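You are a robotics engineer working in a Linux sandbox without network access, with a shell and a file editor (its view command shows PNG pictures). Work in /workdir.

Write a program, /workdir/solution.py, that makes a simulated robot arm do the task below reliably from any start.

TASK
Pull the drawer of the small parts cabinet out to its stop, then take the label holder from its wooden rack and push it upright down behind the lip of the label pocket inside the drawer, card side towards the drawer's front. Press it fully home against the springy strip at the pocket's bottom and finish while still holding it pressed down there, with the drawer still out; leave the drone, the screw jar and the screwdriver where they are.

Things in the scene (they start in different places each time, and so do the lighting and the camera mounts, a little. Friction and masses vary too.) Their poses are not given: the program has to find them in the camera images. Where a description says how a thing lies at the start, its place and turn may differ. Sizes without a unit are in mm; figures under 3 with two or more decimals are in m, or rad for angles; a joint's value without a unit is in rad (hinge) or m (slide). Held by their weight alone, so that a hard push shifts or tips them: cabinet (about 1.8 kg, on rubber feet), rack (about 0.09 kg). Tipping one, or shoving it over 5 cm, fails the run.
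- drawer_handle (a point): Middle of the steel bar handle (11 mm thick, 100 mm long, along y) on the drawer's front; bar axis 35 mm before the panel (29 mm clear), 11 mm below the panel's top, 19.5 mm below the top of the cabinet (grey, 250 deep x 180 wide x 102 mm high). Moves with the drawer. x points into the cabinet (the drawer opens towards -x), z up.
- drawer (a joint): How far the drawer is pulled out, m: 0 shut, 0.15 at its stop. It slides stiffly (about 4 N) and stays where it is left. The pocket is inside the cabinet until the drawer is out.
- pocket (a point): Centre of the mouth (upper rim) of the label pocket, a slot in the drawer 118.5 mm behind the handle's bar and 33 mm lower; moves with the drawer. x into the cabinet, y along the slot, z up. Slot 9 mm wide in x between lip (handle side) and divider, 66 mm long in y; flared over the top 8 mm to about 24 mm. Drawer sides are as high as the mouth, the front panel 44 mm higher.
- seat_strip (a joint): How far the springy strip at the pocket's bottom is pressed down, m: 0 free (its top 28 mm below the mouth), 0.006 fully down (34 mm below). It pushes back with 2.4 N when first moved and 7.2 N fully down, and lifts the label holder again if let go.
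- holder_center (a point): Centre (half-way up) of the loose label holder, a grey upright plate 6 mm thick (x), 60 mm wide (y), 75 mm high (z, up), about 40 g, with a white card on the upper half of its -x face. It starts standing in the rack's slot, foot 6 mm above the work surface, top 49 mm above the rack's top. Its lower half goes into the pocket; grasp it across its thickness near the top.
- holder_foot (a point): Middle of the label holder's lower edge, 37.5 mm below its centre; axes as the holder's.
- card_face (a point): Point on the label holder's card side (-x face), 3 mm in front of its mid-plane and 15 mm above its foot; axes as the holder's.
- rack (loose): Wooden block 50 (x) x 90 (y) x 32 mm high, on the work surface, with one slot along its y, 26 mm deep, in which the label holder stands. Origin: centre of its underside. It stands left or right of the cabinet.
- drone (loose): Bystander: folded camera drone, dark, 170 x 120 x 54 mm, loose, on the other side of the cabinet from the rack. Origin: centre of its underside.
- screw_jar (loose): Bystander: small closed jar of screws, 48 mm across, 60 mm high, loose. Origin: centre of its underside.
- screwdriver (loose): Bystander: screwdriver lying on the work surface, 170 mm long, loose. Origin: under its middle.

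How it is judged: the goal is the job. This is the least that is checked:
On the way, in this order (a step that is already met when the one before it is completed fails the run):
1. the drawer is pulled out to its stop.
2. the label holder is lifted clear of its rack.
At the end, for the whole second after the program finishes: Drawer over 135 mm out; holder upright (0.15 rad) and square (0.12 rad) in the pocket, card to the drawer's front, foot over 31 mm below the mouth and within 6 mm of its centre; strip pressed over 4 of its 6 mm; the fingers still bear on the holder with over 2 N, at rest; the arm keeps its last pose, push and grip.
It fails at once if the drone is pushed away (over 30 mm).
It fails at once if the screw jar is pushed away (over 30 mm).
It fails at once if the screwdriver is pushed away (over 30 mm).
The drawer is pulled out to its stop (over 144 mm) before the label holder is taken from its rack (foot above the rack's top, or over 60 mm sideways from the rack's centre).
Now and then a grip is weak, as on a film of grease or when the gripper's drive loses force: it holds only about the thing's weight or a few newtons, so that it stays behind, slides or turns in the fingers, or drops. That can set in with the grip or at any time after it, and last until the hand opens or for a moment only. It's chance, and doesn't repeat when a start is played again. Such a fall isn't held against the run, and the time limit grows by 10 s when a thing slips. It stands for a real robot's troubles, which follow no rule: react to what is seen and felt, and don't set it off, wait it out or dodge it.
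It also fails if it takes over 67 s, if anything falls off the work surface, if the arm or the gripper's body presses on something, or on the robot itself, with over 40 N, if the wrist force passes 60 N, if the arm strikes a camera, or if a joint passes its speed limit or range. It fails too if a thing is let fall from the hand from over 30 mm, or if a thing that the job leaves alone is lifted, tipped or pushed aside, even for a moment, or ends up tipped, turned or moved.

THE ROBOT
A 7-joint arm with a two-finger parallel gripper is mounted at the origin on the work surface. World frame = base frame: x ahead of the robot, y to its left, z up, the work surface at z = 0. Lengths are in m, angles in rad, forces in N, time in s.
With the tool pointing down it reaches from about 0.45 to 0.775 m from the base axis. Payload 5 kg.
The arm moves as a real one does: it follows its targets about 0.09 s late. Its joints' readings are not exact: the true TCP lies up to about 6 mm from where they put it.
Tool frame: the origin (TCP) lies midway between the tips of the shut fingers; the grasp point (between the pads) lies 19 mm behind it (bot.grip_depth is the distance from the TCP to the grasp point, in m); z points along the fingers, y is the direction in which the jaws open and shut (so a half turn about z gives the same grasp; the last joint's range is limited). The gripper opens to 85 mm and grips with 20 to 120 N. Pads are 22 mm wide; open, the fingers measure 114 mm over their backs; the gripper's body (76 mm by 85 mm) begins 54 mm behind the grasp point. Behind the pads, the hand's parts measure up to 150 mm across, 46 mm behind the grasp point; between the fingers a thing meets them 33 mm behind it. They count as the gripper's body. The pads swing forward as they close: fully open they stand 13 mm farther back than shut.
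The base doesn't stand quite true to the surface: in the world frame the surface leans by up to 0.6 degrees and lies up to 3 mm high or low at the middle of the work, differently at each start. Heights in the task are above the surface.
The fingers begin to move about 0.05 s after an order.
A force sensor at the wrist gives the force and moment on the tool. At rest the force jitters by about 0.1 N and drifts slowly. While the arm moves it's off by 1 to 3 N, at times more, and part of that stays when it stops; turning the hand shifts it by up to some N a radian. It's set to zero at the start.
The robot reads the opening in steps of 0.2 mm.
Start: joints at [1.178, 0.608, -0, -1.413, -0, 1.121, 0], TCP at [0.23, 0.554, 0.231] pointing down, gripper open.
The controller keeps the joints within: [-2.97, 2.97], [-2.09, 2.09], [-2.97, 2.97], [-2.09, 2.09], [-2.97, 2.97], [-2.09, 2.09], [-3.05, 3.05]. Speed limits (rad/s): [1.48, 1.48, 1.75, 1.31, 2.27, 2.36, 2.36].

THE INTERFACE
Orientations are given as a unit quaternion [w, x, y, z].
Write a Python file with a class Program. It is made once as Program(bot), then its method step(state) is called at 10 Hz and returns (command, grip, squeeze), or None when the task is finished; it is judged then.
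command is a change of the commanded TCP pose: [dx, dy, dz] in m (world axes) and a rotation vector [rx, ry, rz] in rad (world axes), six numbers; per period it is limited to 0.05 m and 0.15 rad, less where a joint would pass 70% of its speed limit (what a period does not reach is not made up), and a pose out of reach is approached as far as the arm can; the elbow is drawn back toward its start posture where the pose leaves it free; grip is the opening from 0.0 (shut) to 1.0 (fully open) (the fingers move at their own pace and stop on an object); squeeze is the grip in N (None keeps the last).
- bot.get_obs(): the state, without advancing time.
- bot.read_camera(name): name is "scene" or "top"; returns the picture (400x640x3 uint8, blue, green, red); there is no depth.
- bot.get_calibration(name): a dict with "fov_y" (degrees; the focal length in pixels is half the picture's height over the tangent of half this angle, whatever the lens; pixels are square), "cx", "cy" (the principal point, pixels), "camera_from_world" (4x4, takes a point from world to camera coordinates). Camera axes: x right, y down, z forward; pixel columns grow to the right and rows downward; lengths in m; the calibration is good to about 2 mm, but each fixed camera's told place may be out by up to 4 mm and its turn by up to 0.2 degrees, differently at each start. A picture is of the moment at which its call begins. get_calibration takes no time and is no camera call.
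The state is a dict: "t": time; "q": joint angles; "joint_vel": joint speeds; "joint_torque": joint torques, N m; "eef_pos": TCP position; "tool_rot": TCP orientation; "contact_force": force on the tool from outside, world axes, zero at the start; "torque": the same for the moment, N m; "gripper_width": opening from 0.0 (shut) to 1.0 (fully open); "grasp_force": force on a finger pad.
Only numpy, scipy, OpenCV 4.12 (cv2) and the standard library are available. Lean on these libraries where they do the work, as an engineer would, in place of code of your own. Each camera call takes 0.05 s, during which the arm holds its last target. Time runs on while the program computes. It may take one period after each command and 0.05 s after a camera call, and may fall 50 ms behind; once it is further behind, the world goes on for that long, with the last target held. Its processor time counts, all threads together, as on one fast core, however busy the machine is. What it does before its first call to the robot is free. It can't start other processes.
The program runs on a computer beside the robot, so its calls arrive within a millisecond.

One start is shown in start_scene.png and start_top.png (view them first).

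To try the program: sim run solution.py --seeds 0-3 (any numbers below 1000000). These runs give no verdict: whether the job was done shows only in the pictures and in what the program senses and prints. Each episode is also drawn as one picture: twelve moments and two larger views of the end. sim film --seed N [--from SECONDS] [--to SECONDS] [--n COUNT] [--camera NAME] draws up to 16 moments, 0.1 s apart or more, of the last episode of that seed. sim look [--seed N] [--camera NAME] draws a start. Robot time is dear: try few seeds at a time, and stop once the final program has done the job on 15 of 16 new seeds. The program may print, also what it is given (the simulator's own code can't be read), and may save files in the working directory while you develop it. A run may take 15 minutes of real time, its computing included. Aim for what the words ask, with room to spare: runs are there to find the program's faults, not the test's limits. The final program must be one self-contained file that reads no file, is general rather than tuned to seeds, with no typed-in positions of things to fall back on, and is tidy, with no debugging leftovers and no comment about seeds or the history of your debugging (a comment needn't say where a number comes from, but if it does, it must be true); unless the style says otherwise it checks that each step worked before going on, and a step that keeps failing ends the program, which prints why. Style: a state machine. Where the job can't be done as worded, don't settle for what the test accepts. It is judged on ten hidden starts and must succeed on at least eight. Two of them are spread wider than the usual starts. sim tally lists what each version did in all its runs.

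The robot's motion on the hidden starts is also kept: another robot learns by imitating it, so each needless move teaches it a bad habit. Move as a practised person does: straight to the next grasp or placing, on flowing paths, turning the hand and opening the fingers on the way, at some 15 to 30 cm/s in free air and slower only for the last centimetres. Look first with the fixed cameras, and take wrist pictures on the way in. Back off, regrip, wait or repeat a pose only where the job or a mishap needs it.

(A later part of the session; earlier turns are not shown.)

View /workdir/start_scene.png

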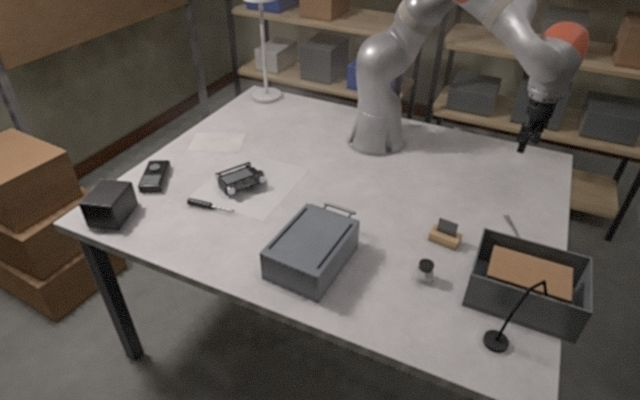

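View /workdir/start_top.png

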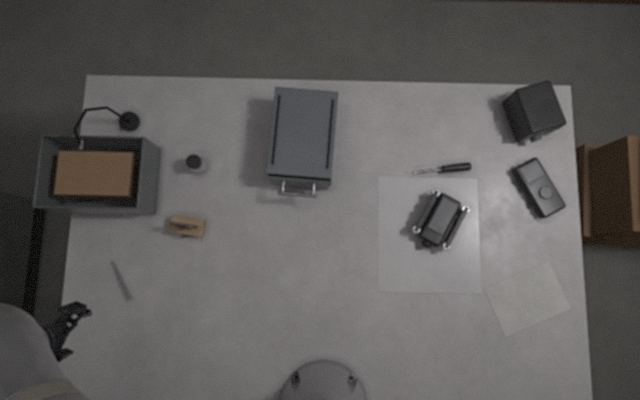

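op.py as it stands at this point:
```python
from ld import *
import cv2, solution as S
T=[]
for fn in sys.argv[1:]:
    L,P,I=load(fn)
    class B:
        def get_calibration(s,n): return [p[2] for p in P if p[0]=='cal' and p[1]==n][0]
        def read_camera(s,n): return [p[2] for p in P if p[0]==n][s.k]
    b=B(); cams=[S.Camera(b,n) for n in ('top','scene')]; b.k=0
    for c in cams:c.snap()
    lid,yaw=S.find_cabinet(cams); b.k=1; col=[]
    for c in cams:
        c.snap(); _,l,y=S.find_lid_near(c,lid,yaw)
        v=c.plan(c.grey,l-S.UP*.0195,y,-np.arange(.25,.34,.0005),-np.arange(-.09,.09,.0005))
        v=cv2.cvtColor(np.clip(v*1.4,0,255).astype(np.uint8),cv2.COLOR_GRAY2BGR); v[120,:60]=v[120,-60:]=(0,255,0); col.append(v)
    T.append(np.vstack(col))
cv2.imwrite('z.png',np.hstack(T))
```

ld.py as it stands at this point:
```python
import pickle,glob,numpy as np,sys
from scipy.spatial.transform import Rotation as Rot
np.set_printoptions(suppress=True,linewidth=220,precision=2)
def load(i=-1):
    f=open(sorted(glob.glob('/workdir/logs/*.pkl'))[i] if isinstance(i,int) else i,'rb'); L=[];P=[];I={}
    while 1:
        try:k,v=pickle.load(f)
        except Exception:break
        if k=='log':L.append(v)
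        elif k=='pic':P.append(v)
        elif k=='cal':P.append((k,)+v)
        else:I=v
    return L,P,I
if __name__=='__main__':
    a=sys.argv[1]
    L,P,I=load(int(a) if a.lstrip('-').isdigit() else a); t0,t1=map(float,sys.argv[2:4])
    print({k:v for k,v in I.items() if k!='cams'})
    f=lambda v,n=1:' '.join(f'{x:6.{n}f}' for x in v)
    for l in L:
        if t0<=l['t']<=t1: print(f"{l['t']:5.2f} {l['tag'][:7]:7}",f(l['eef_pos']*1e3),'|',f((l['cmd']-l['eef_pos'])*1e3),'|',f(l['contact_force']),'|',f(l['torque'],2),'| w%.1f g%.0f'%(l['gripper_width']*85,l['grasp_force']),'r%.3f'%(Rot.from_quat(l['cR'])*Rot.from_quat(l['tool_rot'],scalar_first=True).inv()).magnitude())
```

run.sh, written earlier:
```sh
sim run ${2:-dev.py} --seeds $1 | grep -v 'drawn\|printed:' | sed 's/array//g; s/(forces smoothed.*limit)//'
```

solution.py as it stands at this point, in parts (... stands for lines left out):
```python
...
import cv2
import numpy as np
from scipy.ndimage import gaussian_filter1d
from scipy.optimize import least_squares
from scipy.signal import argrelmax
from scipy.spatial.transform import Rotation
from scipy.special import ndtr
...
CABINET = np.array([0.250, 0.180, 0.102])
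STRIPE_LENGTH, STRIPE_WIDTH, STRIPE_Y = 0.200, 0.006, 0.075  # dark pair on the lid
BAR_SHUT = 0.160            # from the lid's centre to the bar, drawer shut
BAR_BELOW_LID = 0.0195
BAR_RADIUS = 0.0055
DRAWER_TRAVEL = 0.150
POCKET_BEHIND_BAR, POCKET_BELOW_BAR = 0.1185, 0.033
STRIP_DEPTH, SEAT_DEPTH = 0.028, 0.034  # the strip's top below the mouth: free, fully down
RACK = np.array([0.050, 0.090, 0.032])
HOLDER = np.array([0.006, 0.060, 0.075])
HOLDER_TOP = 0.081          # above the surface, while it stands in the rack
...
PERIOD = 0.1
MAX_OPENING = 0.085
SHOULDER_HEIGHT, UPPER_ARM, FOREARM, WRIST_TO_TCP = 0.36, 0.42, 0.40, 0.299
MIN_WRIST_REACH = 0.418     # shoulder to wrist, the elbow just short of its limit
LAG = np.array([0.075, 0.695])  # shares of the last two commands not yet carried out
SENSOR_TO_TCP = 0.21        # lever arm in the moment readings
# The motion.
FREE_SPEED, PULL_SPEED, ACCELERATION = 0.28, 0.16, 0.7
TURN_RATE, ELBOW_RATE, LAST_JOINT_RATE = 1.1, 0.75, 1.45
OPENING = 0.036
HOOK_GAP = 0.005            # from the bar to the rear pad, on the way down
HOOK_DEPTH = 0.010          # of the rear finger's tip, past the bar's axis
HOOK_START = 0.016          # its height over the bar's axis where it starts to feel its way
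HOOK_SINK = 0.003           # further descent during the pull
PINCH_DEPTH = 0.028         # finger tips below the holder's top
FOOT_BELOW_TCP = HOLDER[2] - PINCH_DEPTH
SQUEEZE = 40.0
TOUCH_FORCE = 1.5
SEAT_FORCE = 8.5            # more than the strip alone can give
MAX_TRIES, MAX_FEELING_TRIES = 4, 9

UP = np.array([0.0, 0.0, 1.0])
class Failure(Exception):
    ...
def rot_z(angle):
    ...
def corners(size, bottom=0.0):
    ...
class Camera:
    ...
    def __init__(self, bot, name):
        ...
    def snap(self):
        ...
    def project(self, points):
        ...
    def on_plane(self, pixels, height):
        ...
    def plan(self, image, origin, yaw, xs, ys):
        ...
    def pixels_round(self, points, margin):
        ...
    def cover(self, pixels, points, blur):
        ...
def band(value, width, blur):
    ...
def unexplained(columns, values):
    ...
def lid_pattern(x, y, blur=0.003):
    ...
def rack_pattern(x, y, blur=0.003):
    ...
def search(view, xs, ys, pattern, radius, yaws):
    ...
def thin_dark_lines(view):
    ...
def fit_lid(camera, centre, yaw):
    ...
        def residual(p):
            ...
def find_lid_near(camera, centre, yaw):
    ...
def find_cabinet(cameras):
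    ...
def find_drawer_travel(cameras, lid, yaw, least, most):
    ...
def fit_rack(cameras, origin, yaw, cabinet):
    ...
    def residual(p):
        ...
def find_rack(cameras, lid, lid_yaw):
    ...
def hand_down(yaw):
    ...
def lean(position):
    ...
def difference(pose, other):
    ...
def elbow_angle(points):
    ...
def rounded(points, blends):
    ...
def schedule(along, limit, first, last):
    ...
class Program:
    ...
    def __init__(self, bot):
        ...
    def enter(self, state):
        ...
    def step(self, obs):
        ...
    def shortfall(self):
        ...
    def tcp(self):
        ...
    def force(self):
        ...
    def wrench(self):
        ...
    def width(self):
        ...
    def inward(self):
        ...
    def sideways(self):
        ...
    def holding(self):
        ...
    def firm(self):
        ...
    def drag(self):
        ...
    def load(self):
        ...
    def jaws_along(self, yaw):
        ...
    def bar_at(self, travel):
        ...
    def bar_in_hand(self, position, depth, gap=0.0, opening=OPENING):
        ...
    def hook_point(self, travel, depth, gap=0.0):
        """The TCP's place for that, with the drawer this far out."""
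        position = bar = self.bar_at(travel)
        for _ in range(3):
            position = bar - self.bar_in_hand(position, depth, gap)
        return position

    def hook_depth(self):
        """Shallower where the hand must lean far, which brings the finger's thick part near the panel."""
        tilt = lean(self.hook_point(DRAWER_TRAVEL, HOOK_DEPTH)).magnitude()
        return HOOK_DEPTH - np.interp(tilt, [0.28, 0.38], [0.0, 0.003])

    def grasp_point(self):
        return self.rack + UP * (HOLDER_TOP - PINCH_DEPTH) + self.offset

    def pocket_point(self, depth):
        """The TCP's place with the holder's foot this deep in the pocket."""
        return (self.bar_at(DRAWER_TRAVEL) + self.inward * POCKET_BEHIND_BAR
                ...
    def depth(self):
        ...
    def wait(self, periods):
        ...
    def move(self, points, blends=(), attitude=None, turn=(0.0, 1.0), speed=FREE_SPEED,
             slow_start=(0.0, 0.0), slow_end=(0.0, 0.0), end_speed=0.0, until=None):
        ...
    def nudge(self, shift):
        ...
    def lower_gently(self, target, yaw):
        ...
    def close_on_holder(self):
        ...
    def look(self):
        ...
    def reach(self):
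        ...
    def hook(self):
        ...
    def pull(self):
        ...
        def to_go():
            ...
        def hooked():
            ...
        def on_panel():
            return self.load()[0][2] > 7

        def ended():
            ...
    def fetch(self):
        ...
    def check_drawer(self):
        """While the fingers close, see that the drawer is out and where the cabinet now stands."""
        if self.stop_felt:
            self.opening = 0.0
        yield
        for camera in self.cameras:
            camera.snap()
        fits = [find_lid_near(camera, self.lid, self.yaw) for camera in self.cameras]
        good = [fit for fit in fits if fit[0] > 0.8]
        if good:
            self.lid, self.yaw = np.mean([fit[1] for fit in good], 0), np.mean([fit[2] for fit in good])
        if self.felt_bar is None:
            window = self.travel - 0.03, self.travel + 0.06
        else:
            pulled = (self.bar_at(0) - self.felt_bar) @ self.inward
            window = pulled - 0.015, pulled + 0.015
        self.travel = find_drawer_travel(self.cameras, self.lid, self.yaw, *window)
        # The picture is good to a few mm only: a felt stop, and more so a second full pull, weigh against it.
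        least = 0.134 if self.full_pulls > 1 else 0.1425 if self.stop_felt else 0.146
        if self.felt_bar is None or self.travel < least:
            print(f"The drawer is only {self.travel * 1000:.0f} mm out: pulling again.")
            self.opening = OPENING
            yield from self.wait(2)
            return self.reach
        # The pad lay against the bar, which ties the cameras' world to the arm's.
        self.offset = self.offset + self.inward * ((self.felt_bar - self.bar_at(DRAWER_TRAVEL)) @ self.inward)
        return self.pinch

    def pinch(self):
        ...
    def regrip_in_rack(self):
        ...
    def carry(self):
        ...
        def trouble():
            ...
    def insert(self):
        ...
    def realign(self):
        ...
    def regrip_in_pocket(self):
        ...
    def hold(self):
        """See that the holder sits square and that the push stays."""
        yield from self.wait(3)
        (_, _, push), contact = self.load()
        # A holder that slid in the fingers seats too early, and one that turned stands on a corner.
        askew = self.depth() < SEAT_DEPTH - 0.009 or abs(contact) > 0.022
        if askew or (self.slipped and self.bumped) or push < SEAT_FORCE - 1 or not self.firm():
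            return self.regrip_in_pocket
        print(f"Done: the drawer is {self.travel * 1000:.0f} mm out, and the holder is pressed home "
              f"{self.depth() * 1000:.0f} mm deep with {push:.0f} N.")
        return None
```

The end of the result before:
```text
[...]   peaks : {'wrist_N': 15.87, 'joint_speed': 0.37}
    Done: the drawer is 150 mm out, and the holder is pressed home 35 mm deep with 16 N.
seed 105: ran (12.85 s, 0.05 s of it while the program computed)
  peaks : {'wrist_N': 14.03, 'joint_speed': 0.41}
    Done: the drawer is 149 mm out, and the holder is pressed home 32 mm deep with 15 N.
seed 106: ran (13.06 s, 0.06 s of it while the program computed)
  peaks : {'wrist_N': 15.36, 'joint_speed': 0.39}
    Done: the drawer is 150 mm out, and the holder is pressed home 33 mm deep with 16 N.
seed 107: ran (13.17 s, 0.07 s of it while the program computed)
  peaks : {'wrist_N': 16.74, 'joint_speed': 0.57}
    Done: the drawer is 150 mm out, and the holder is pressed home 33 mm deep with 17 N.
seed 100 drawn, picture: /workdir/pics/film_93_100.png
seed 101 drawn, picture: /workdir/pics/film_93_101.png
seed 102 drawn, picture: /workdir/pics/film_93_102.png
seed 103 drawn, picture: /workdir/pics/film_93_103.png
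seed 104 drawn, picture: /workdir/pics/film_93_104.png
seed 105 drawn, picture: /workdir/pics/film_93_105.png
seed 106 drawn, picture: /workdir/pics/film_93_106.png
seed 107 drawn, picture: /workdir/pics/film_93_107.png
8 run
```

```bash
cd /workdir; sim run solution.py --seeds 108-115 | grep -v printed: | sed 's/(forces smoothed.*limit)//' > f2.txt; cat f2.txt; python3 - <<'EOF'
import cv2,numpy as np,re
fs=re.findall(r'picture: (\S+)',open('f1.txt').read()+open('f2.txt').read())
T=[]
for f in fs:
    im=cv2.imread(f)[675:,600:]; t=cv2.resize(im[110:310,220:420],(400,400),interpolation=cv2.INTER_CUBIC)
    t=np.clip(t*1.3,0,255).astype(np.uint8); cv2.putText(t,f[-7:-4],(5,20),0,.7,(0,0,255),2);T.append(t)
cv2.imwrite('z.png',np.vstack([np.hstack(T[i:i+4]) for i in range(0,16,4)]))
EOF
```

View /workdir/z.png

```text
seed 108: ran (13.17 s, 0.07 s of it while the program computed)
  peaks : {'wrist_N': 13.98, 'joint_speed': 0.39}
    Done: the drawer is 149 mm out, and the holder is pressed home 37 mm deep with 15 N.
seed 109: ran (13.06 s, 0.06 s of it while the program computed)
  peaks : {'wrist_N': 12.59, 'joint_speed': 0.37}
    Done: the drawer is 150 mm out, and the holder is pressed home 36 mm deep with 13 N.
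seed 110: ran (19.47 s, 0.07 s of it while the program computed)
  peaks : {'wrist_N': 14.34, 'joint_speed': 0.44}
    The drawer is only 140 mm out: pulling again.
    Done: the drawer is 139 mm out, and the holder is pressed home 39 mm deep with 15 N.
seed 111: ran (13.06 s, 0.06 s of it while the program computed)
  peaks : {'wrist_N': 17.01, 'joint_speed': 0.42}
    Done: the drawer is 150 mm out, and the holder is pressed home 36 mm deep with 17 N.
seed 112: ran (13.36 s, 0.06 s of it while the program computed)
  peaks : {'wrist_N': 14.92, 'joint_speed': 0.44}
    Done: the drawer is 149 mm out, and the holder is pressed home 38 mm deep with 15 N.
seed 113: ran (14.66 s, 0.06 s of it while the program computed)
  peaks : {'wrist_N': 14.72, 'joint_speed': 0.37}
    The holder slipped in the fingers: gripping again in the pocket.
    Done: the drawer is 150 mm out, and the holder is pressed home 34 mm deep with 14 N.
seed 114: ran (17.17 s, 0.07 s of it while the program computed)
  peaks : {'wrist_N': 14.71, 'joint_speed': 0.45}
    Weak grip at the rack: gripping again.
    Weak grip at the rack: gripping again.
    Done: the drawer is 150 mm out, and the holder is pressed home 36 mm deep with 15 N.
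seed 115: ran (14.56 s, 0.06 s of it while the program computed)
  peaks : {'wrist_N': 14.67, 'joint_speed': 0.44}
    Done: the drawer is 149 mm out, and the holder is pressed home 33 mm deep with 15 N.
seed 108 drawn, picture: /workdir/pics/film_101_108.png
seed 109 drawn, picture: /workdir/pics/film_101_109.png
seed 110 drawn, picture: /workdir/pics/film_101_110.png
seed 111 drawn, picture: /workdir/pics/film_101_111.png
seed 112 drawn, picture: /workdir/pics/film_101_112.png
seed 113 drawn, picture: /workdir/pics/film_101_113.png
seed 114 drawn, picture: /workdir/pics/film_101_114.png
seed 115 drawn, picture: /workdir/pics/film_101_115.png
8 run
```

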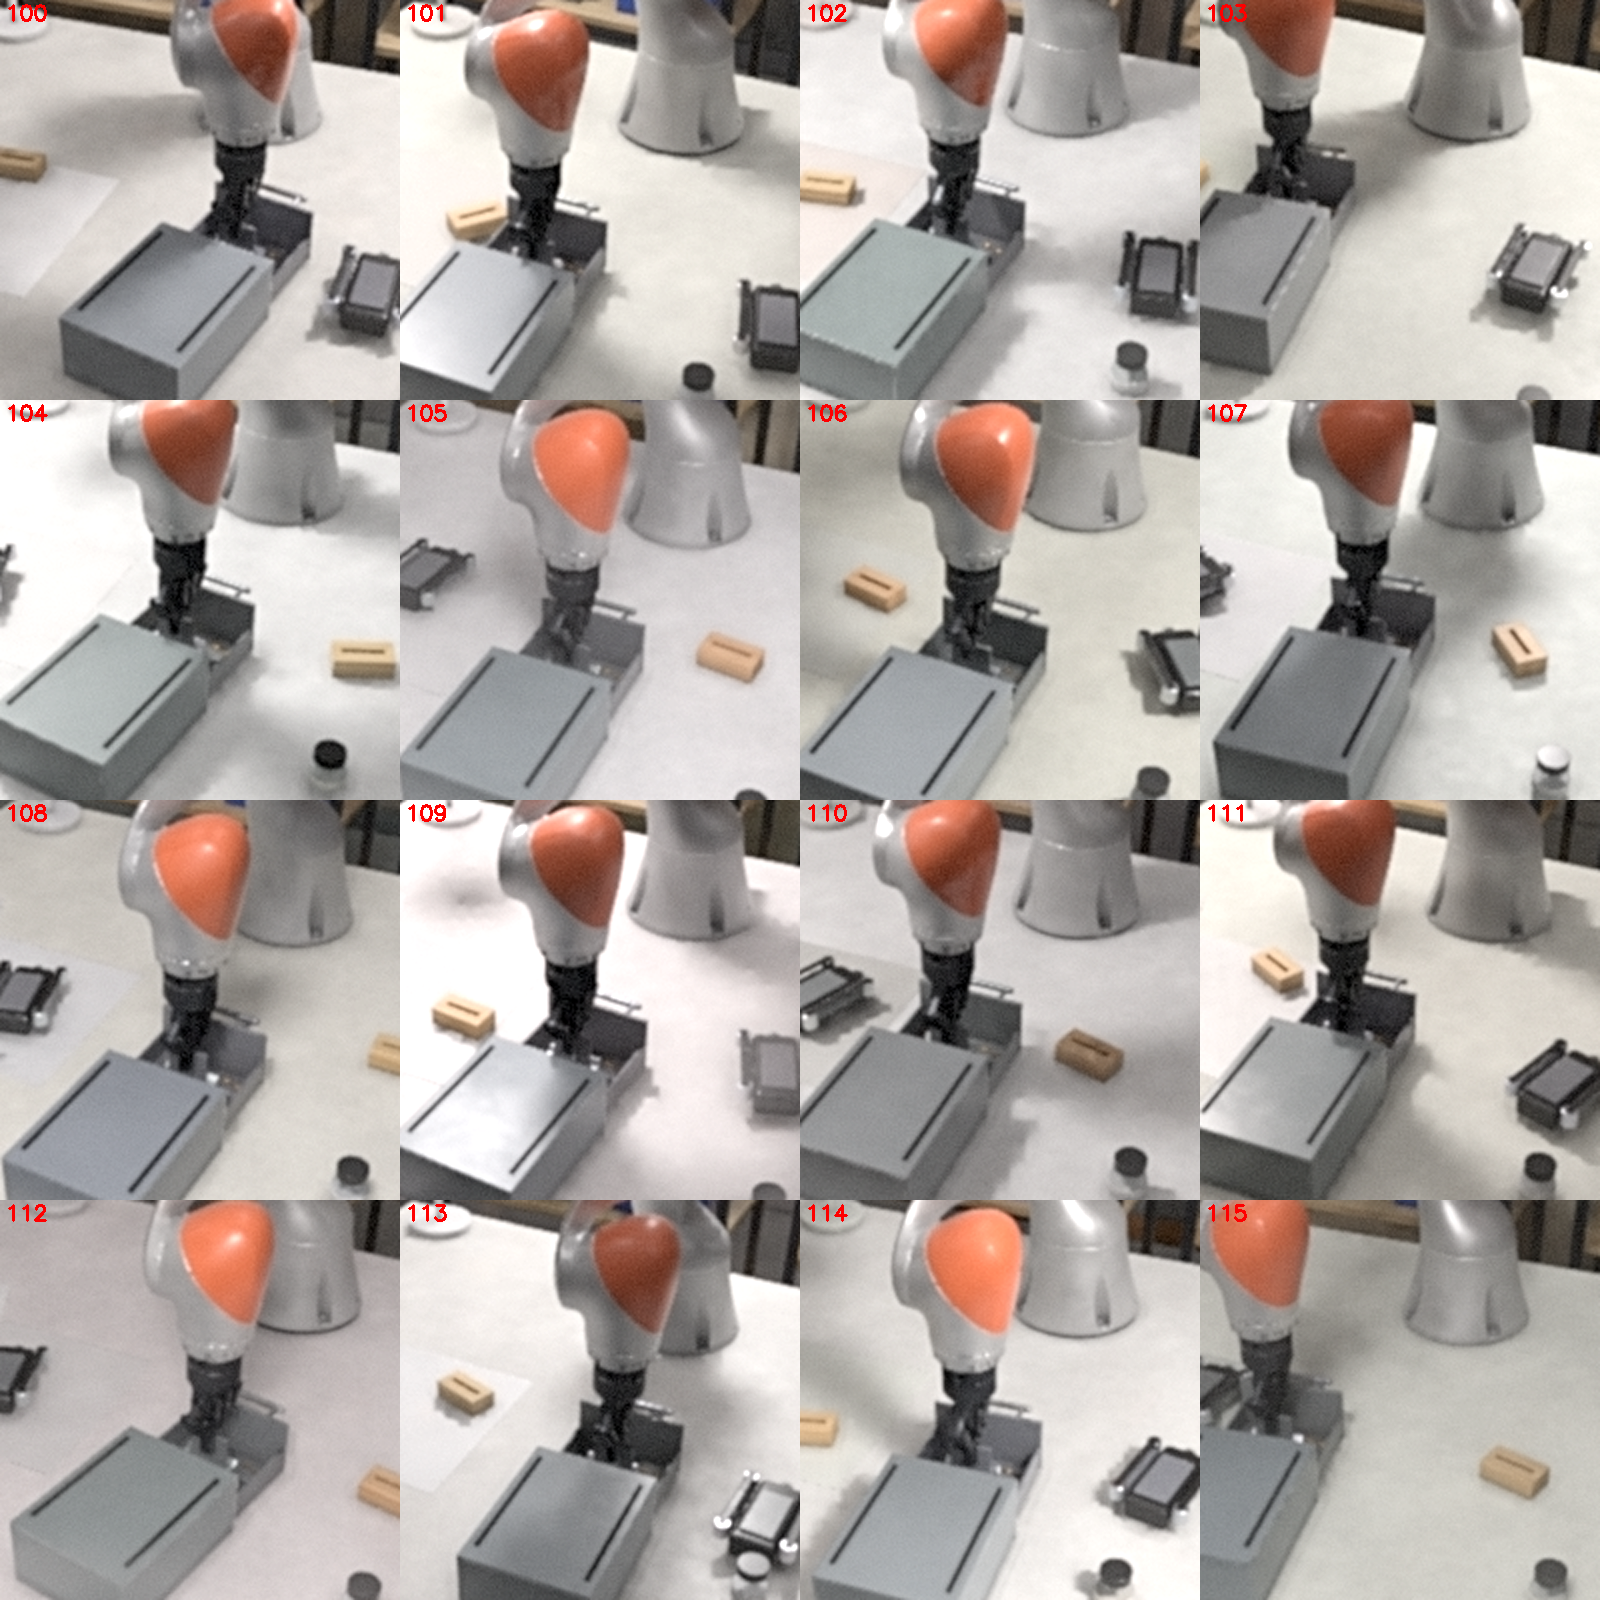

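```bash
cd /workdir; cat solution.py wrap.py > dev.py; ./run.sh 110,103,102,113,114 | tee o.txt; python3 op.py $(grep logs/ o.txt)
```

View /workdir/z.png

```text
seed 110: ran (19.01 s, 0.11 s of it while the program computed)
  peaks : {'wrist_N': 14.38, 'joint_speed': 0.44}
    /workdir/logs/1799221690_23202.pkl
    The drawer is only 140 mm out: pulling again.
    Done: the drawer is 138 mm out, and the holder is pressed home 39 mm deep with 15 N.
    look@0.0 reach@0.0 hook@3.2 pull@4.0 fetch@5.8 check_drawer@7.4 reach@7.8 hook@9.4 pull@10.2 fetch@11.3 check_drawer@12.9 pinch@13.0 carry@13.2 insert@15.0 hold@17.3 | weak []
    offset [ 1.4254 -0.0032  0.    ]
    travel 0.138 stop True depth 39.5 load [-2.  -0.3 14.6] contact -7 lid [ 0.732 -0.019  0.1  ] rack [ 0.44  0.17 -0.01] -0.29
seed 103: ran (13.59 s, 0.09 s of it while the program computed)
  peaks : {'wrist_N': 17.13, 'joint_speed': 0.55}
    /workdir/logs/1799221690_23203.pkl
    Done: the drawer is 144 mm out, and the holder is pressed home 37 mm deep with 17 N.
    look@0.0 reach@0.0 hook@3.4 pull@4.2 fetch@6.1 check_drawer@7.8 pinch@7.9 carry@8.1 insert@9.9 hold@11.9 | weak []
    offset [-2.7873 -0.3606  0.    ]
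    travel 0.144 stop True depth 36.6 load [-2.8  1.2 17.1] contact 0 lid [ 0.666 -0.101  0.102] rack [ 0.44 -0.36 -0.  ] 0.02
seed 102: ran (13.69 s, 0.09 s of it while the program computed)
  peaks : {'wrist_N': 16.16, 'joint_speed': 0.42}
    /workdir/logs/1799221690_23205.pkl
    Done: the drawer is 150 mm out, and the holder is pressed home 36 mm deep with 16 N.
    look@0.0 reach@0.0 hook@3.1 pull@4.0 fetch@5.9 check_drawer@7.8 pinch@7.9 carry@8.1 insert@10.1 hold@12.0 | weak []
    offset [-2.5858  0.1871  0.    ]
    travel 0.150 stop True depth 35.5 load [-2.8 -0.2 16.4] contact 0 lid [ 0.721 -0.019  0.103] rack [ 0.45 -0.27 -0.  ] 0.2
seed 113: ran (16.9 s, 0.1 s of it while the program computed)
  peaks : {'wrist_N': 13.36, 'joint_speed': 0.37}
    /workdir/logs/1799221690_23204.pkl
    Done: the drawer is 150 mm out, and the holder is pressed home 35 mm deep with 13 N.
    look@0.0 reach@0.0 hook@2.8 pull@3.6 fetch@9.0 check_drawer@11.0 pinch@11.1 carry@11.3 insert@13.5 hold@15.2 | weak []
    offset [-3.1589 -0.1265  0.    ]
    travel 0.150 stop True depth 35.0 load [-2.2  0.3 13.4] contact -6 lid [0.714 0.093 0.104] rack [ 0.42 -0.23  0.  ] -0.34
seed 114: ran (13.8 s, 0.1 s of it while the program computed)
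  peaks : {'wrist_N': 14.17, 'joint_speed': 0.45}
    /workdir/logs/1799221697_23904.pkl
    Done: the drawer is 150 mm out, and the holder is pressed home 36 mm deep with 15 N.
    look@0.0 reach@0.0 hook@3.1 pull@3.9 fetch@5.6 check_drawer@7.6 pinch@7.7 carry@7.9 insert@10.0 hold@12.1 | weak []
    offset [1.3774 0.1005 0.    ]
    travel 0.150 stop True depth 36.1 load [-2.4 -0.9 14.8] contact 5 lid [0.769 0.051 0.102] rack [ 0.55 -0.26 -0.  ] 0.29
5 run
```

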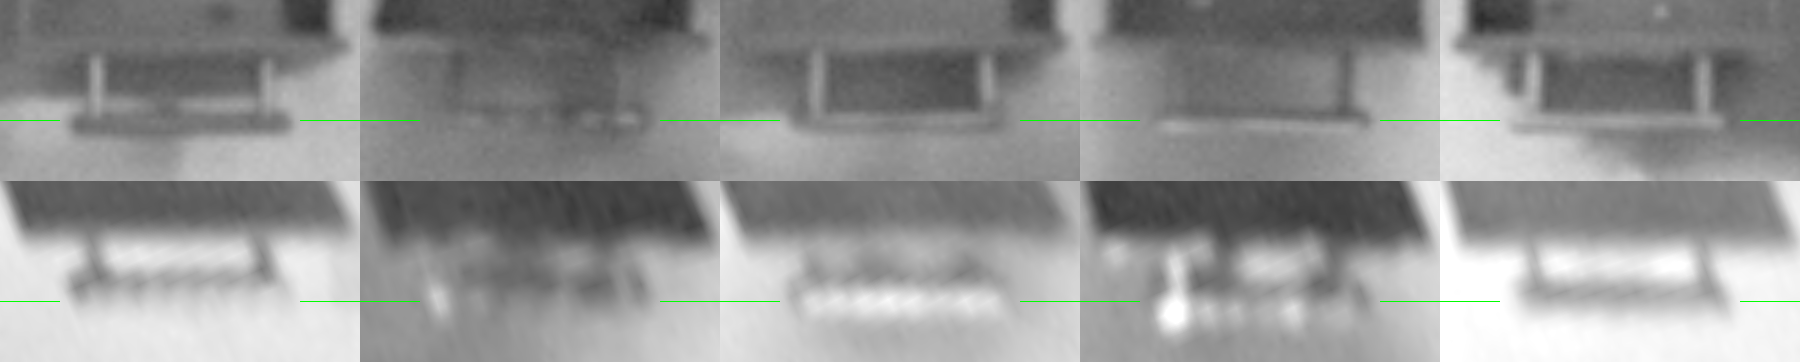

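```bash
cd /workdir; python3 ld.py logs/1799221690_23204.pkl 3.2 9.2 | cut -c1-140 | awk 'NR<18||NR%6==0'; python3 - <<'EOF'
from ld import *
o=[]
for f in sorted(glob.glob('logs/*.pkl'))[-22:]:
    L,P,I=load(f); z=[l['contact_force'][2] for l in L if l['tag']=='pull']; r=[l['contact_force'][2] for l in L if l['tag']=='hook']
    if z:o.append((round(max(z)-r[0],1),round(r[0],1)))
print([(float(a),float(b)) for a,b in o])
EOF
```

```text
{'lid': array([0.71, 0.09, 0.1 ]), 'yaw': np.float64(0.03906435954030346), 'travel': np.float64(0.15), 'rack': array([ 0.42, -0.23,  0.  ]),
 3.20 hook     537.9   85.9   92.6 |    0.0    0.0   -1.9 |   -0.4    0.4    0.5 |   0.00  -0.03   0.02 | w35.9 g0 r0.000
 3.30 hook     538.0   86.0   89.4 |   -0.1   -0.0   -3.6 |   -0.4    0.2    0.7 |   0.00  -0.04  -0.01 | w35.9 g0 r0.000
 3.40 hook     538.0   85.9   84.6 |   -0.0   -0.0   -3.8 |   -0.4    0.5    0.5 |  -0.01  -0.03   0.02 | w35.9 g0 r0.000
 3.50 hook     537.9   85.9   79.6 |   -0.0   -0.0   -3.8 |   -0.3   -0.1   -0.2 |  -0.01   0.02   0.04 | w35.9 g0 r0.000
 3.60 pull     537.8   85.9   75.8 |    0.1    0.0   -1.1 |   -0.3    0.1   -0.3 |  -0.01  -0.03   0.00 | w35.9 g0 r0.000
 3.70 pull     536.7   85.9   74.8 |   -2.5   -0.1   -0.1 |    0.6    0.5    0.3 |  -0.00  -0.05   0.03 | w35.9 g0 r0.000
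 3.80 pull     532.9   85.8   74.6 |   -3.6   -0.2   -0.0 |   -0.4    0.3    0.1 |   0.01  -0.03  -0.00 | w35.9 g0 r0.000
 3.90 pull     527.5   85.5   74.5 |   -5.3   -0.2   -0.1 |   -0.3    0.6    0.0 |  -0.01  -0.02   0.01 | w35.9 g0 r0.000
 4.00 pull     519.0   85.2   74.5 |  -10.3   -0.4   -0.3 |    5.5    1.0   -1.4 |   0.07  -1.07   0.01 | w35.9 g3 r0.001
 4.10 pull     505.4   84.7   74.2 |  -12.4   -0.5   -0.4 |    4.9    0.7    2.5 |   0.07  -1.07   0.00 | w35.9 g3 r0.002
 4.20 pull     490.1   84.1   74.0 |  -12.7   -0.6   -0.5 |    5.0    0.2    5.9 |   0.07  -1.11   0.01 | w36.1 g2 r0.002
 4.30 pull     479.1   83.7   74.0 |   -1.7   -0.1    0.5 |    1.4    0.2   -0.5 |   0.14  -0.59   0.02 | w35.9 g2 r0.000
 4.40 pull     477.2   83.6   74.5 |   -1.8   -0.1    0.0 |    3.9    0.7   -3.3 |   0.09  -0.81   0.01 | w35.9 g2 r0.001
 4.50 pull     475.2   83.5   74.5 |   -1.9   -0.1   -0.0 |    3.1    1.0   -4.1 |   0.12  -0.77   0.02 | w35.9 g2 r0.001
 4.60 pull     473.2   83.4   74.5 |   -1.8   -0.1   -0.0 |    3.9    0.7   -3.8 |   0.13  -0.79  -0.01 | w35.9 g2 r0.001
 4.70 pull     471.2   83.3   74.5 |   -1.8   -0.1   -0.0 |    3.7    1.1   -3.7 |   0.11  -0.80   0.05 | w35.9 g2 r0.001
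 4.80 pull     469.2   83.2   74.5 |   -1.8   -0.1   -0.0 |    4.0    0.1   -3.7 |   0.08  -0.78  -0.01 | w35.9 g2 r0.001
 5.40 pull     457.2   82.8   74.5 |   -1.9   -0.1   -0.0 |    3.7    0.9   -3.7 |   0.16  -0.79   0.02 | w35.9 g2 r0.001
 6.00 pull     445.3   82.3   74.5 |   -1.9   -0.1   -0.0 |    4.2    0.7   -3.5 |   0.06  -0.78  -0.01 | w35.9 g2 r0.001
 6.60 pull     433.3   81.8   74.5 |   -1.9   -0.1   -0.0 |    3.9    0.5   -3.9 |   0.07  -0.78  -0.01 | w35.9 g2 r0.001
 7.20 pull     421.3   81.4   74.5 |   -1.9   -0.1   -0.0 |    4.0    0.7   -3.9 |   0.18  -0.78  -0.02 | w35.9 g2 r0.001
 7.80 pull     409.3   80.9   74.5 |   -1.9   -0.1   -0.0 |    3.7    1.1   -2.2 |   0.14  -0.81   0.03 | w35.9 g2 r0.005
 8.40 pull     397.5   80.4   74.6 |   -2.1   -0.1   -0.1 |    4.4    0.5    4.1 |  -0.01  -0.95   0.01 | w35.9 g2 r0.006
 9.00 fetch    387.2   80.0   74.7 |    0.3   -0.0   -0.2 |    5.0    0.3    3.6 |  -0.00  -1.16   0.04 | w36.1 g3 r0.002
[(5.7, -0.8), (5.7, -0.1), (5.6, -0.4), (6.0, -1.0), (7.5, -1.2), (5.4, -1.0), (6.6, -0.9), (4.9, -0.4), (5.6, -0.4), (5.6, -1.0), (5.8, -1.3), (5.1, -0.7), (4.7, 0.0), (11.7, -1.6), (5.5, -1.2), (5.6, -1.4), (6.3, -0.9), (5.9, -1.4), (5.1, -1.1), (7.2, -1.3), (5.6, -0.4), (5.5, -1.0)]
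```

```bash
cd /workdir; python3 - <<'EOF'
s=open('solution.py').read()
def rep(a,b):
    global s
    assert a in s,a
    s=s.replace(a,b)
rep("            return self.load()[0][2] > 7\n","            return lean(self.tcp).magnitude() > CLOSE_LEAN and self.load()[0][2] > 7\n")
rep("HOOK_SINK = 0.003           # further descent during the pull\n","HOOK_SINK = 0.003           # further descent during the pull\nCLOSE_LEAN = 0.25           # from this lean on, the finger's thick part comes close to the panel\n")
a=s.index("    def hook_depth"); b=s.index("    def grasp_point")
s=s[:a]+'''    def lean_at_stop(self):
        return lean(self.hook_point(DRAWER_TRAVEL, HOOK_DEPTH)).magnitude()

    def hook_depth(self):
        """Shallower where the hand must lean far, to keep the finger off the panel."""
        return HOOK_DEPTH - np.interp(self.lean_at_stop() - CLOSE_LEAN, [0.03, 0.13], [0.0, 0.003])

'''+s[b:]
a=s.index("        # The picture is good to a few"); b=s.index("        if self.felt_bar is None or self.travel < least")
s=s[:a]+'''        # A felt stop is surer than the picture, unless the finger may have caught on the panel.
        sure = (self.stop_felt and self.lean_at_stop() < CLOSE_LEAN) or self.full_pulls > 1
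        least = 0.134 if sure else 0.1425 if self.stop_felt else 0.146
'''+s[b:]
rep('''f"Done: the drawer is {self.travel * 1000:.0f} mm out, and the holder is pressed home "
              f"{self.depth() * 1000:.0f} mm deep with {push:.0f} N."''','''f"Done: the drawer was seen {self.travel * 1000:.0f} mm out, and the holder is pressed home "
              f"about {self.depth() * 1000:.0f} mm deep with {push:.0f} N."''')
open('solution.py','w').write(s)
EOF
sim run solution.py --seeds 200-203 | grep -v printed: | sed 's/(forces smoothed.*limit)//' > f1.txt; grep -v drawn f1.txt; [ $(grep -c Done f1.txt) = 4 ] && sim run solution.py --seeds 204-215 | grep -v printed: | sed 's/(forces smoothed.*limit)//' > f2.txt; grep -v drawn f2.txt; python3 - <<'EOF'
import cv2,numpy as np,re
fs=re.findall(r'picture: (\S+)',open('f1.txt').read()+open('f2.txt').read())
T=[]
for f in fs:
    im=cv2.imread(f)[675:,600:]; t=cv2.resize(im[130:330,160:460],(450,300),interpolation=cv2.INTER_CUBIC)
    t=np.clip(t*1.3,0,255).astype(np.uint8); cv2.putText(t,f[-7:-4],(5,20),0,.7,(0,0,255),2);T.append(t)
cv2.imwrite('z.png',np.vstack([np.hstack(T[i:i+4]) for i in range(0,16,4)]))
EOF
grep -c dbg solution.py; sim tally solution.py | tail -5
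```

View /workdir/z.png

```text
seed 200: ran (16.87 s, 0.07 s of it while the program computed)
  peaks : {'wrist_N': 17.1, 'joint_speed': 0.55}
    The holder slipped in the fingers: gripping again in the pocket.
    Done: the drawer was seen 149 mm out, and the holder is pressed home about 34 mm deep with 17 N.
seed 201: ran (13.97 s, 0.07 s of it while the program computed)
  peaks : {'wrist_N': 14.43, 'joint_speed': 0.4}
    Done: the drawer was seen 144 mm out, and the holder is pressed home about 35 mm deep with 14 N.
seed 202: ran (13.65 s, 0.05 s of it while the program computed)
  peaks : {'wrist_N': 15.32, 'joint_speed': 0.5}
    Done: the drawer was seen 150 mm out, and the holder is pressed home about 32 mm deep with 15 N.
seed 203: ran (14.15 s, 0.05 s of it while the program computed)
  peaks : {'wrist_N': 13.69, 'joint_speed': 0.55}
    Done: the drawer was seen 150 mm out, and the holder is pressed home about 37 mm deep with 14 N.
4 run
seed 204: ran (15.17 s, 0.07 s of it while the program computed)
  peaks : {'wrist_N': 13.09, 'joint_speed': 0.55}
    Done: the drawer was seen 149 mm out, and the holder is pressed home about 38 mm deep with 13 N.
seed 205: ran (13.16 s, 0.06 s of it while the program computed)
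  peaks : {'wrist_N': 13.64, 'joint_speed': 0.47}
    Done: the drawer was seen 149 mm out, and the holder is pressed home about 36 mm deep with 14 N.
seed 206: ran (13.67 s, 0.07 s of it while the program computed)
  peaks : {'wrist_N': 11.9, 'joint_speed': 0.37}
    Done: the drawer was seen 150 mm out, and the holder is pressed home about 39 mm deep with 12 N.
seed 207: ran (12.26 s, 0.06 s of it while the program computed)
  peaks : {'wrist_N': 14.66, 'joint_speed': 0.48}
    Done: the drawer was seen 149 mm out, and the holder is pressed home about 32 mm deep with 15 N.
seed 208: ran (12.6 s)
  peaks : {'wrist_N': 13.48, 'joint_speed': 0.45}
    Done: the drawer was seen 150 mm out, and the holder is pressed home about 35 mm deep with 14 N.
seed 209: ran (14.15 s, 0.05 s of it while the program computed)
  peaks : {'wrist_N': 15.21, 'joint_speed': 0.56}
    Done: the drawer was seen 149 mm out, and the holder is pressed home about 36 mm deep with 16 N.
seed 210: ran (13.55 s, 0.05 s of it while the program computed)
  peaks : {'wrist_N': 13.18, 'joint_speed': 0.45}
    Done: the drawer was seen 150 mm out, and the holder is pressed home about 36 mm deep with 13 N.
seed 211: ran (14.46 s, 0.06 s of it while the program computed)
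  peaks : {'wrist_N': 12.99, 'joint_speed': 0.43}
    Done: the drawer was seen 147 mm out, and the holder is pressed home about 38 mm deep with 14 N.
seed 212: ran (14.4 s)
  peaks : {'wrist_N': 15.5, 'joint_speed': 0.43}
    Done: the drawer was seen 146 mm out, and the holder is pressed home about 36 mm deep with 16 N.
seed 213: ran (14.9 s)
  peaks : {'wrist_N': 15.0, 'joint_speed': 0.41}
    Weak grip at the rack: gripping again.
    Done: the drawer was seen 150 mm out, and the holder is pressed home about 35 mm deep with 15 N.
seed 214: ran (14.57 s, 0.07 s of it while the program computed)
  peaks : {'wrist_N': 13.9, 'joint_speed': 0.57}
    Done: the drawer was seen 150 mm out, and the holder is pressed home about 39 mm deep with 14 N.
seed 215: ran (14.06 s, 0.06 s of it while the program computed)
  peaks : {'wrist_N': 13.25, 'joint_speed': 0.47}
    Done: the drawer was seen 149 mm out, and the holder is pressed home about 34 mm deep with 13 N.
12 run
0
version 30, devf_23.py: 1 runs, on seeds 23; peak wrist force 17 N, highest fall 0 mm, largest shift of a thing to be left alone 1 mm
version 31, devf_36.py: 1 runs, on seeds 36; peak wrist force 16 N, highest fall 0 mm, largest shift of a thing to be left alone 2 mm
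version 32, solution.py: 16 runs, on seeds 100-115; peak wrist force 17 N, highest fall 0 mm, largest shift of a thing to be left alone 4 mm
version 33, dev.py: 5 runs, on seeds 102-103,110,113-114; peak wrist force 17 N, highest fall 0 mm, largest shift of a thing to be left alone 12 mm
version 34, solution.py as it stands: 16 runs, on seeds 200-215; peak wrist force 17 N, highest fall 0 mm, largest shift of a thing to be left alone 5 mm
```

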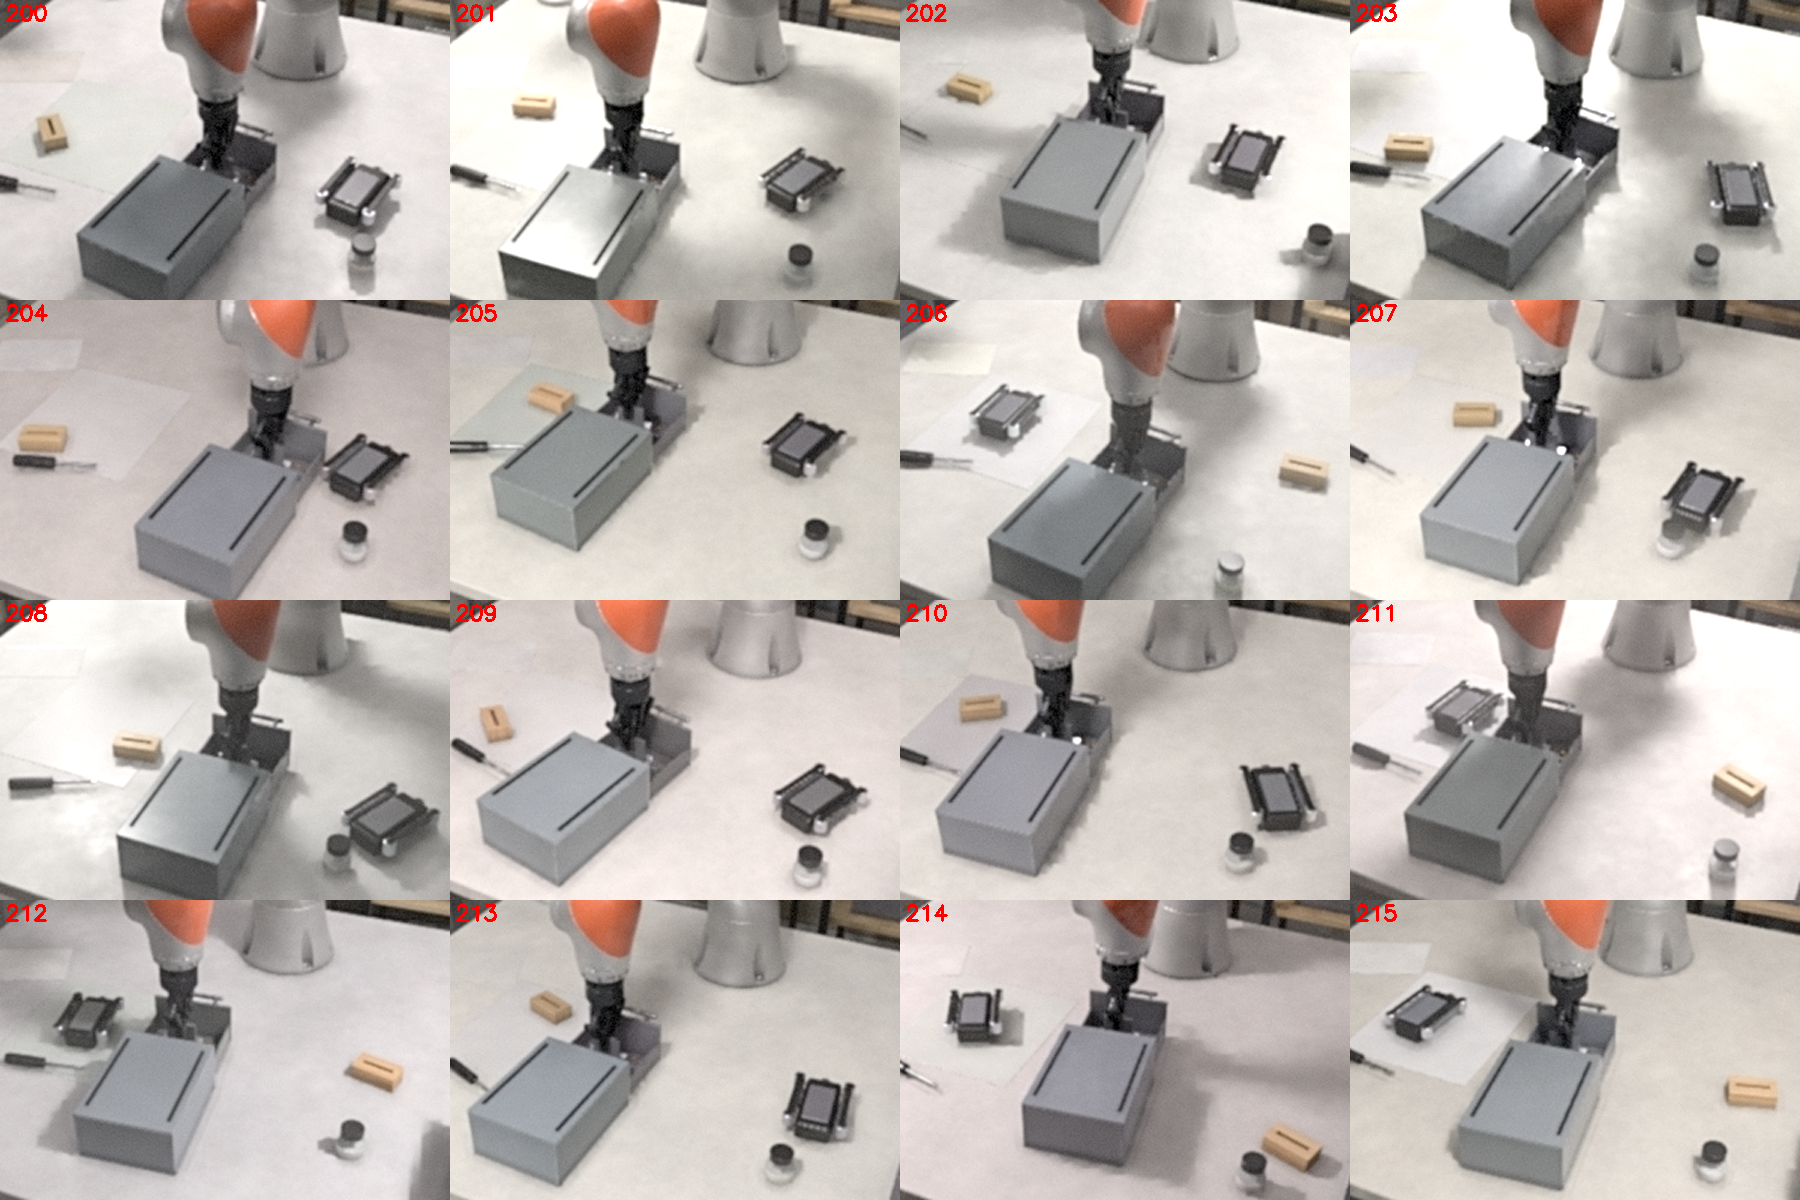

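```bash
cd /workdir; sim tally | cut -c1-190; rm -f dev.py o1 o2 o3 o4; grep -n -i 'seed\|debug\|open(' solution.py
```

```text
versions 1-22: 65 runs
version 23, devf_21.py: 1 runs, on seeds 21; peak wrist force 14 N, highest fall 8 mm, largest shift of a thing to be left alone 2 mm
version 24, devf_17.py: 1 runs, on seeds 17; peak wrist force 19 N, highest fall 1 mm, largest shift of a thing to be left alone 2 mm
version 25, devf_18.py: 1 runs, on seeds 18; peak wrist force 17 N, highest fall 2 mm, largest shift of a thing to be left alone 0 mm
version 26, devf_18.py: 1 runs, on seeds 18; peak wrist force 33 N, highest fall 2 mm, largest shift of a thing to be left alone 0 mm
version 27, devf_17.py: 1 runs, on seeds 17; peak wrist force 38 N, highest fall 16 mm, largest shift of a thing to be left alone 4 mm
version 28, dev.py: 12 runs, on seeds 25-36; peak wrist force 18 N, highest fall 0 mm, largest shift of a thing to be left alone 7 mm
version 29, dev.py: 1 runs, on seeds 36; peak wrist force 16 N, highest fall 0 mm, largest shift of a thing to be left alone 2 mm
version 30, devf_23.py: 1 runs, on seeds 23; peak wrist force 17 N, highest fall 0 mm, largest shift of a thing to be left alone 1 mm
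version 31, devf_36.py: 1 runs, on seeds 36; peak wrist force 16 N, highest fall 0 mm, largest shift of a thing to be left alone 2 mm
version 32, solution.py: 16 runs, on seeds 100-115; peak wrist force 17 N, highest fall 0 mm, largest shift of a thing to be left alone 4 mm
version 33, dev.py: 5 runs, on seeds 102-103,110,113-114; peak wrist force 17 N, highest fall 0 mm, largest shift of a thing to be left alone 12 mm
version 34, solution.py as it stands: 16 runs, on seeds 200-215; peak wrist force 17 N, highest fall 0 mm, largest shift of a thing to be left alone 5 mm
```

```bash
cd /workdir; cat > df.py <<'EOF'
from ld import *
import cv2
T=[]
for fn in sorted(glob.glob('logs/*.pkl'))[-5:]:
    L,P,I=load(fn); t=[p[2] for p in P if p[0]=='top']
    a,b=(cv2.cvtColor(x,cv2.COLOR_BGR2GRAY)[100:320,150:500] for x in (t[0],t[-1]))
    T.append(cv2.resize(np.clip(np.dstack([a,a,b])*1.4,0,255).astype(np.uint8),None,fx=2.2,fy=2.2,interpolation=cv2.INTER_CUBIC)); cv2.putText(T[-1],fn[-9:-4],(5,20),0,.7,(0,255,255),2)
T.append(T[0]*0)
cv2.imwrite('z.png',np.vstack([np.hstack(T[i:i+2]) for i in (0,2,4)]))
EOF
python3 df.py
```

View /workdir/z.png

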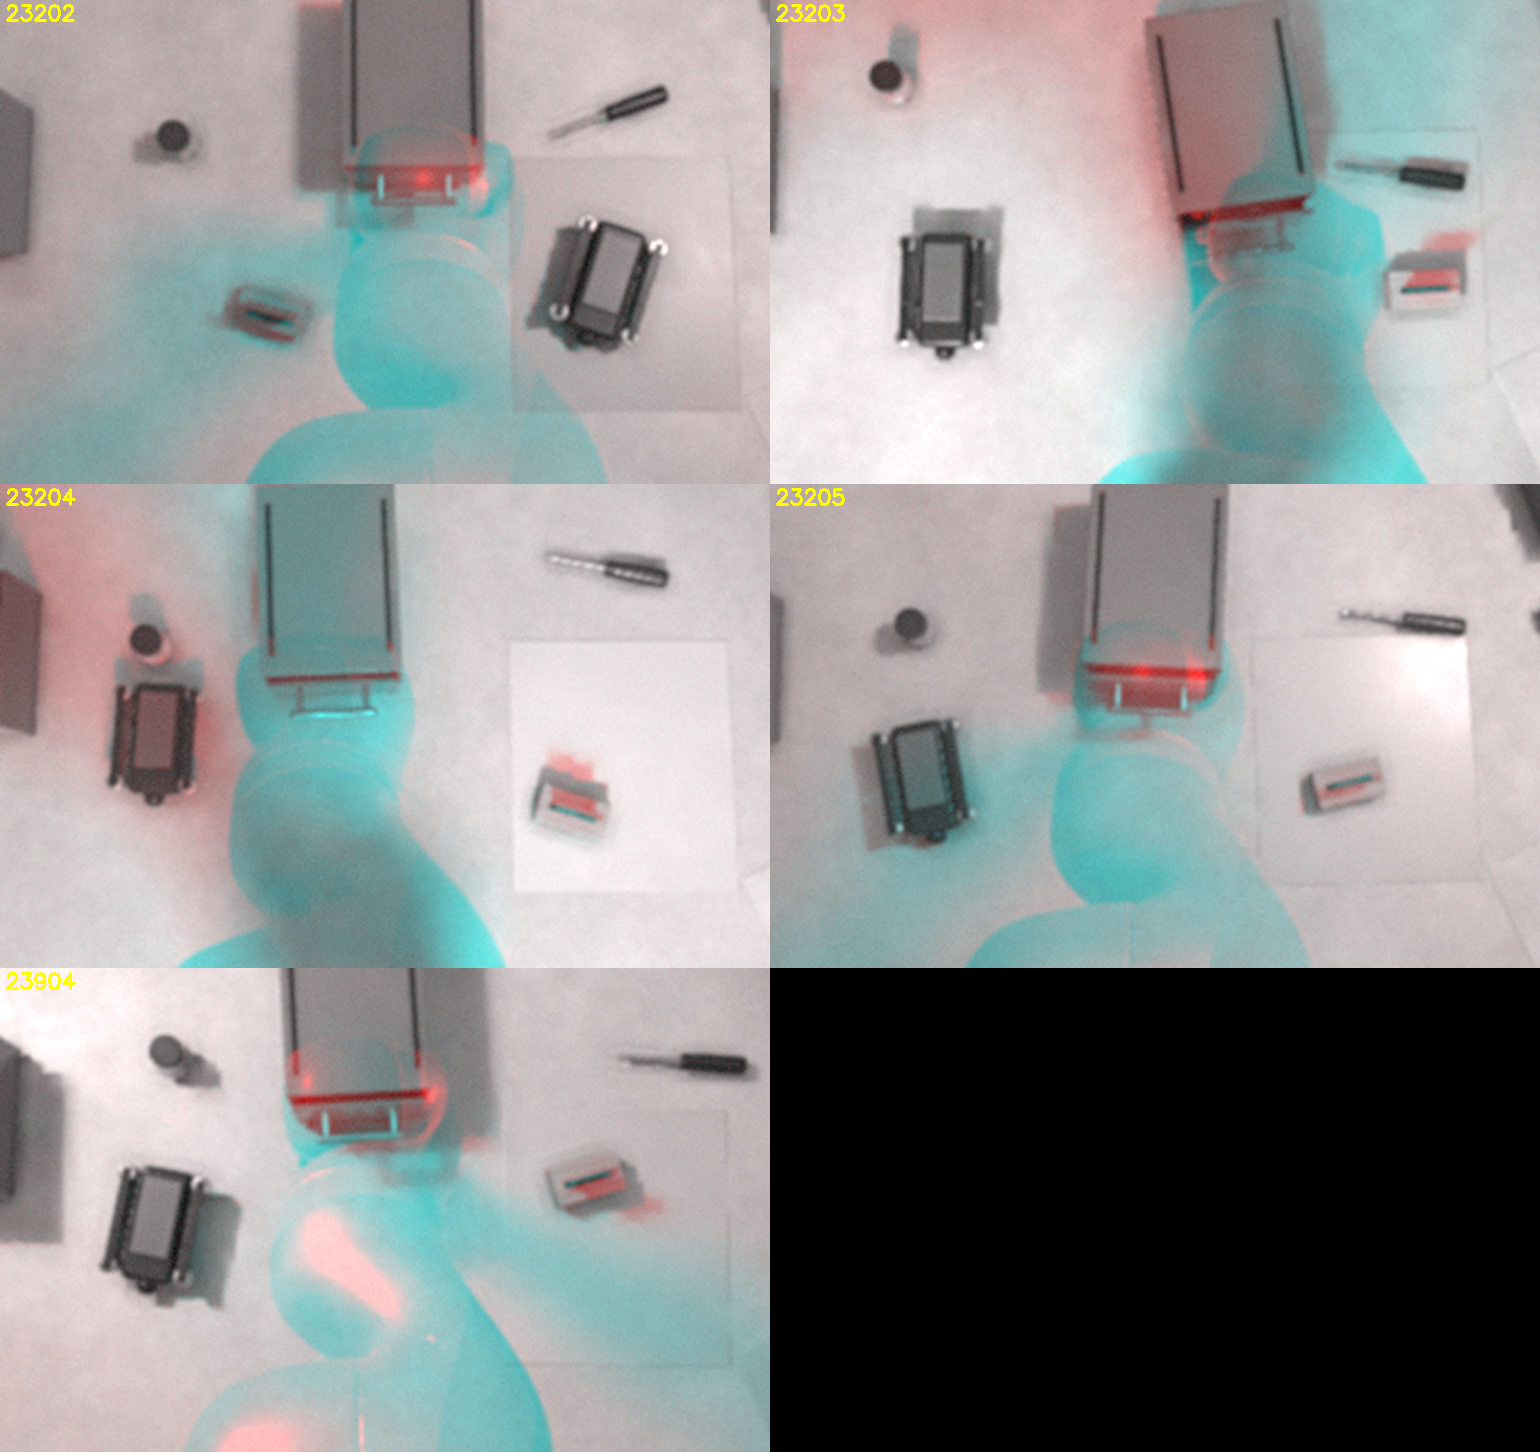

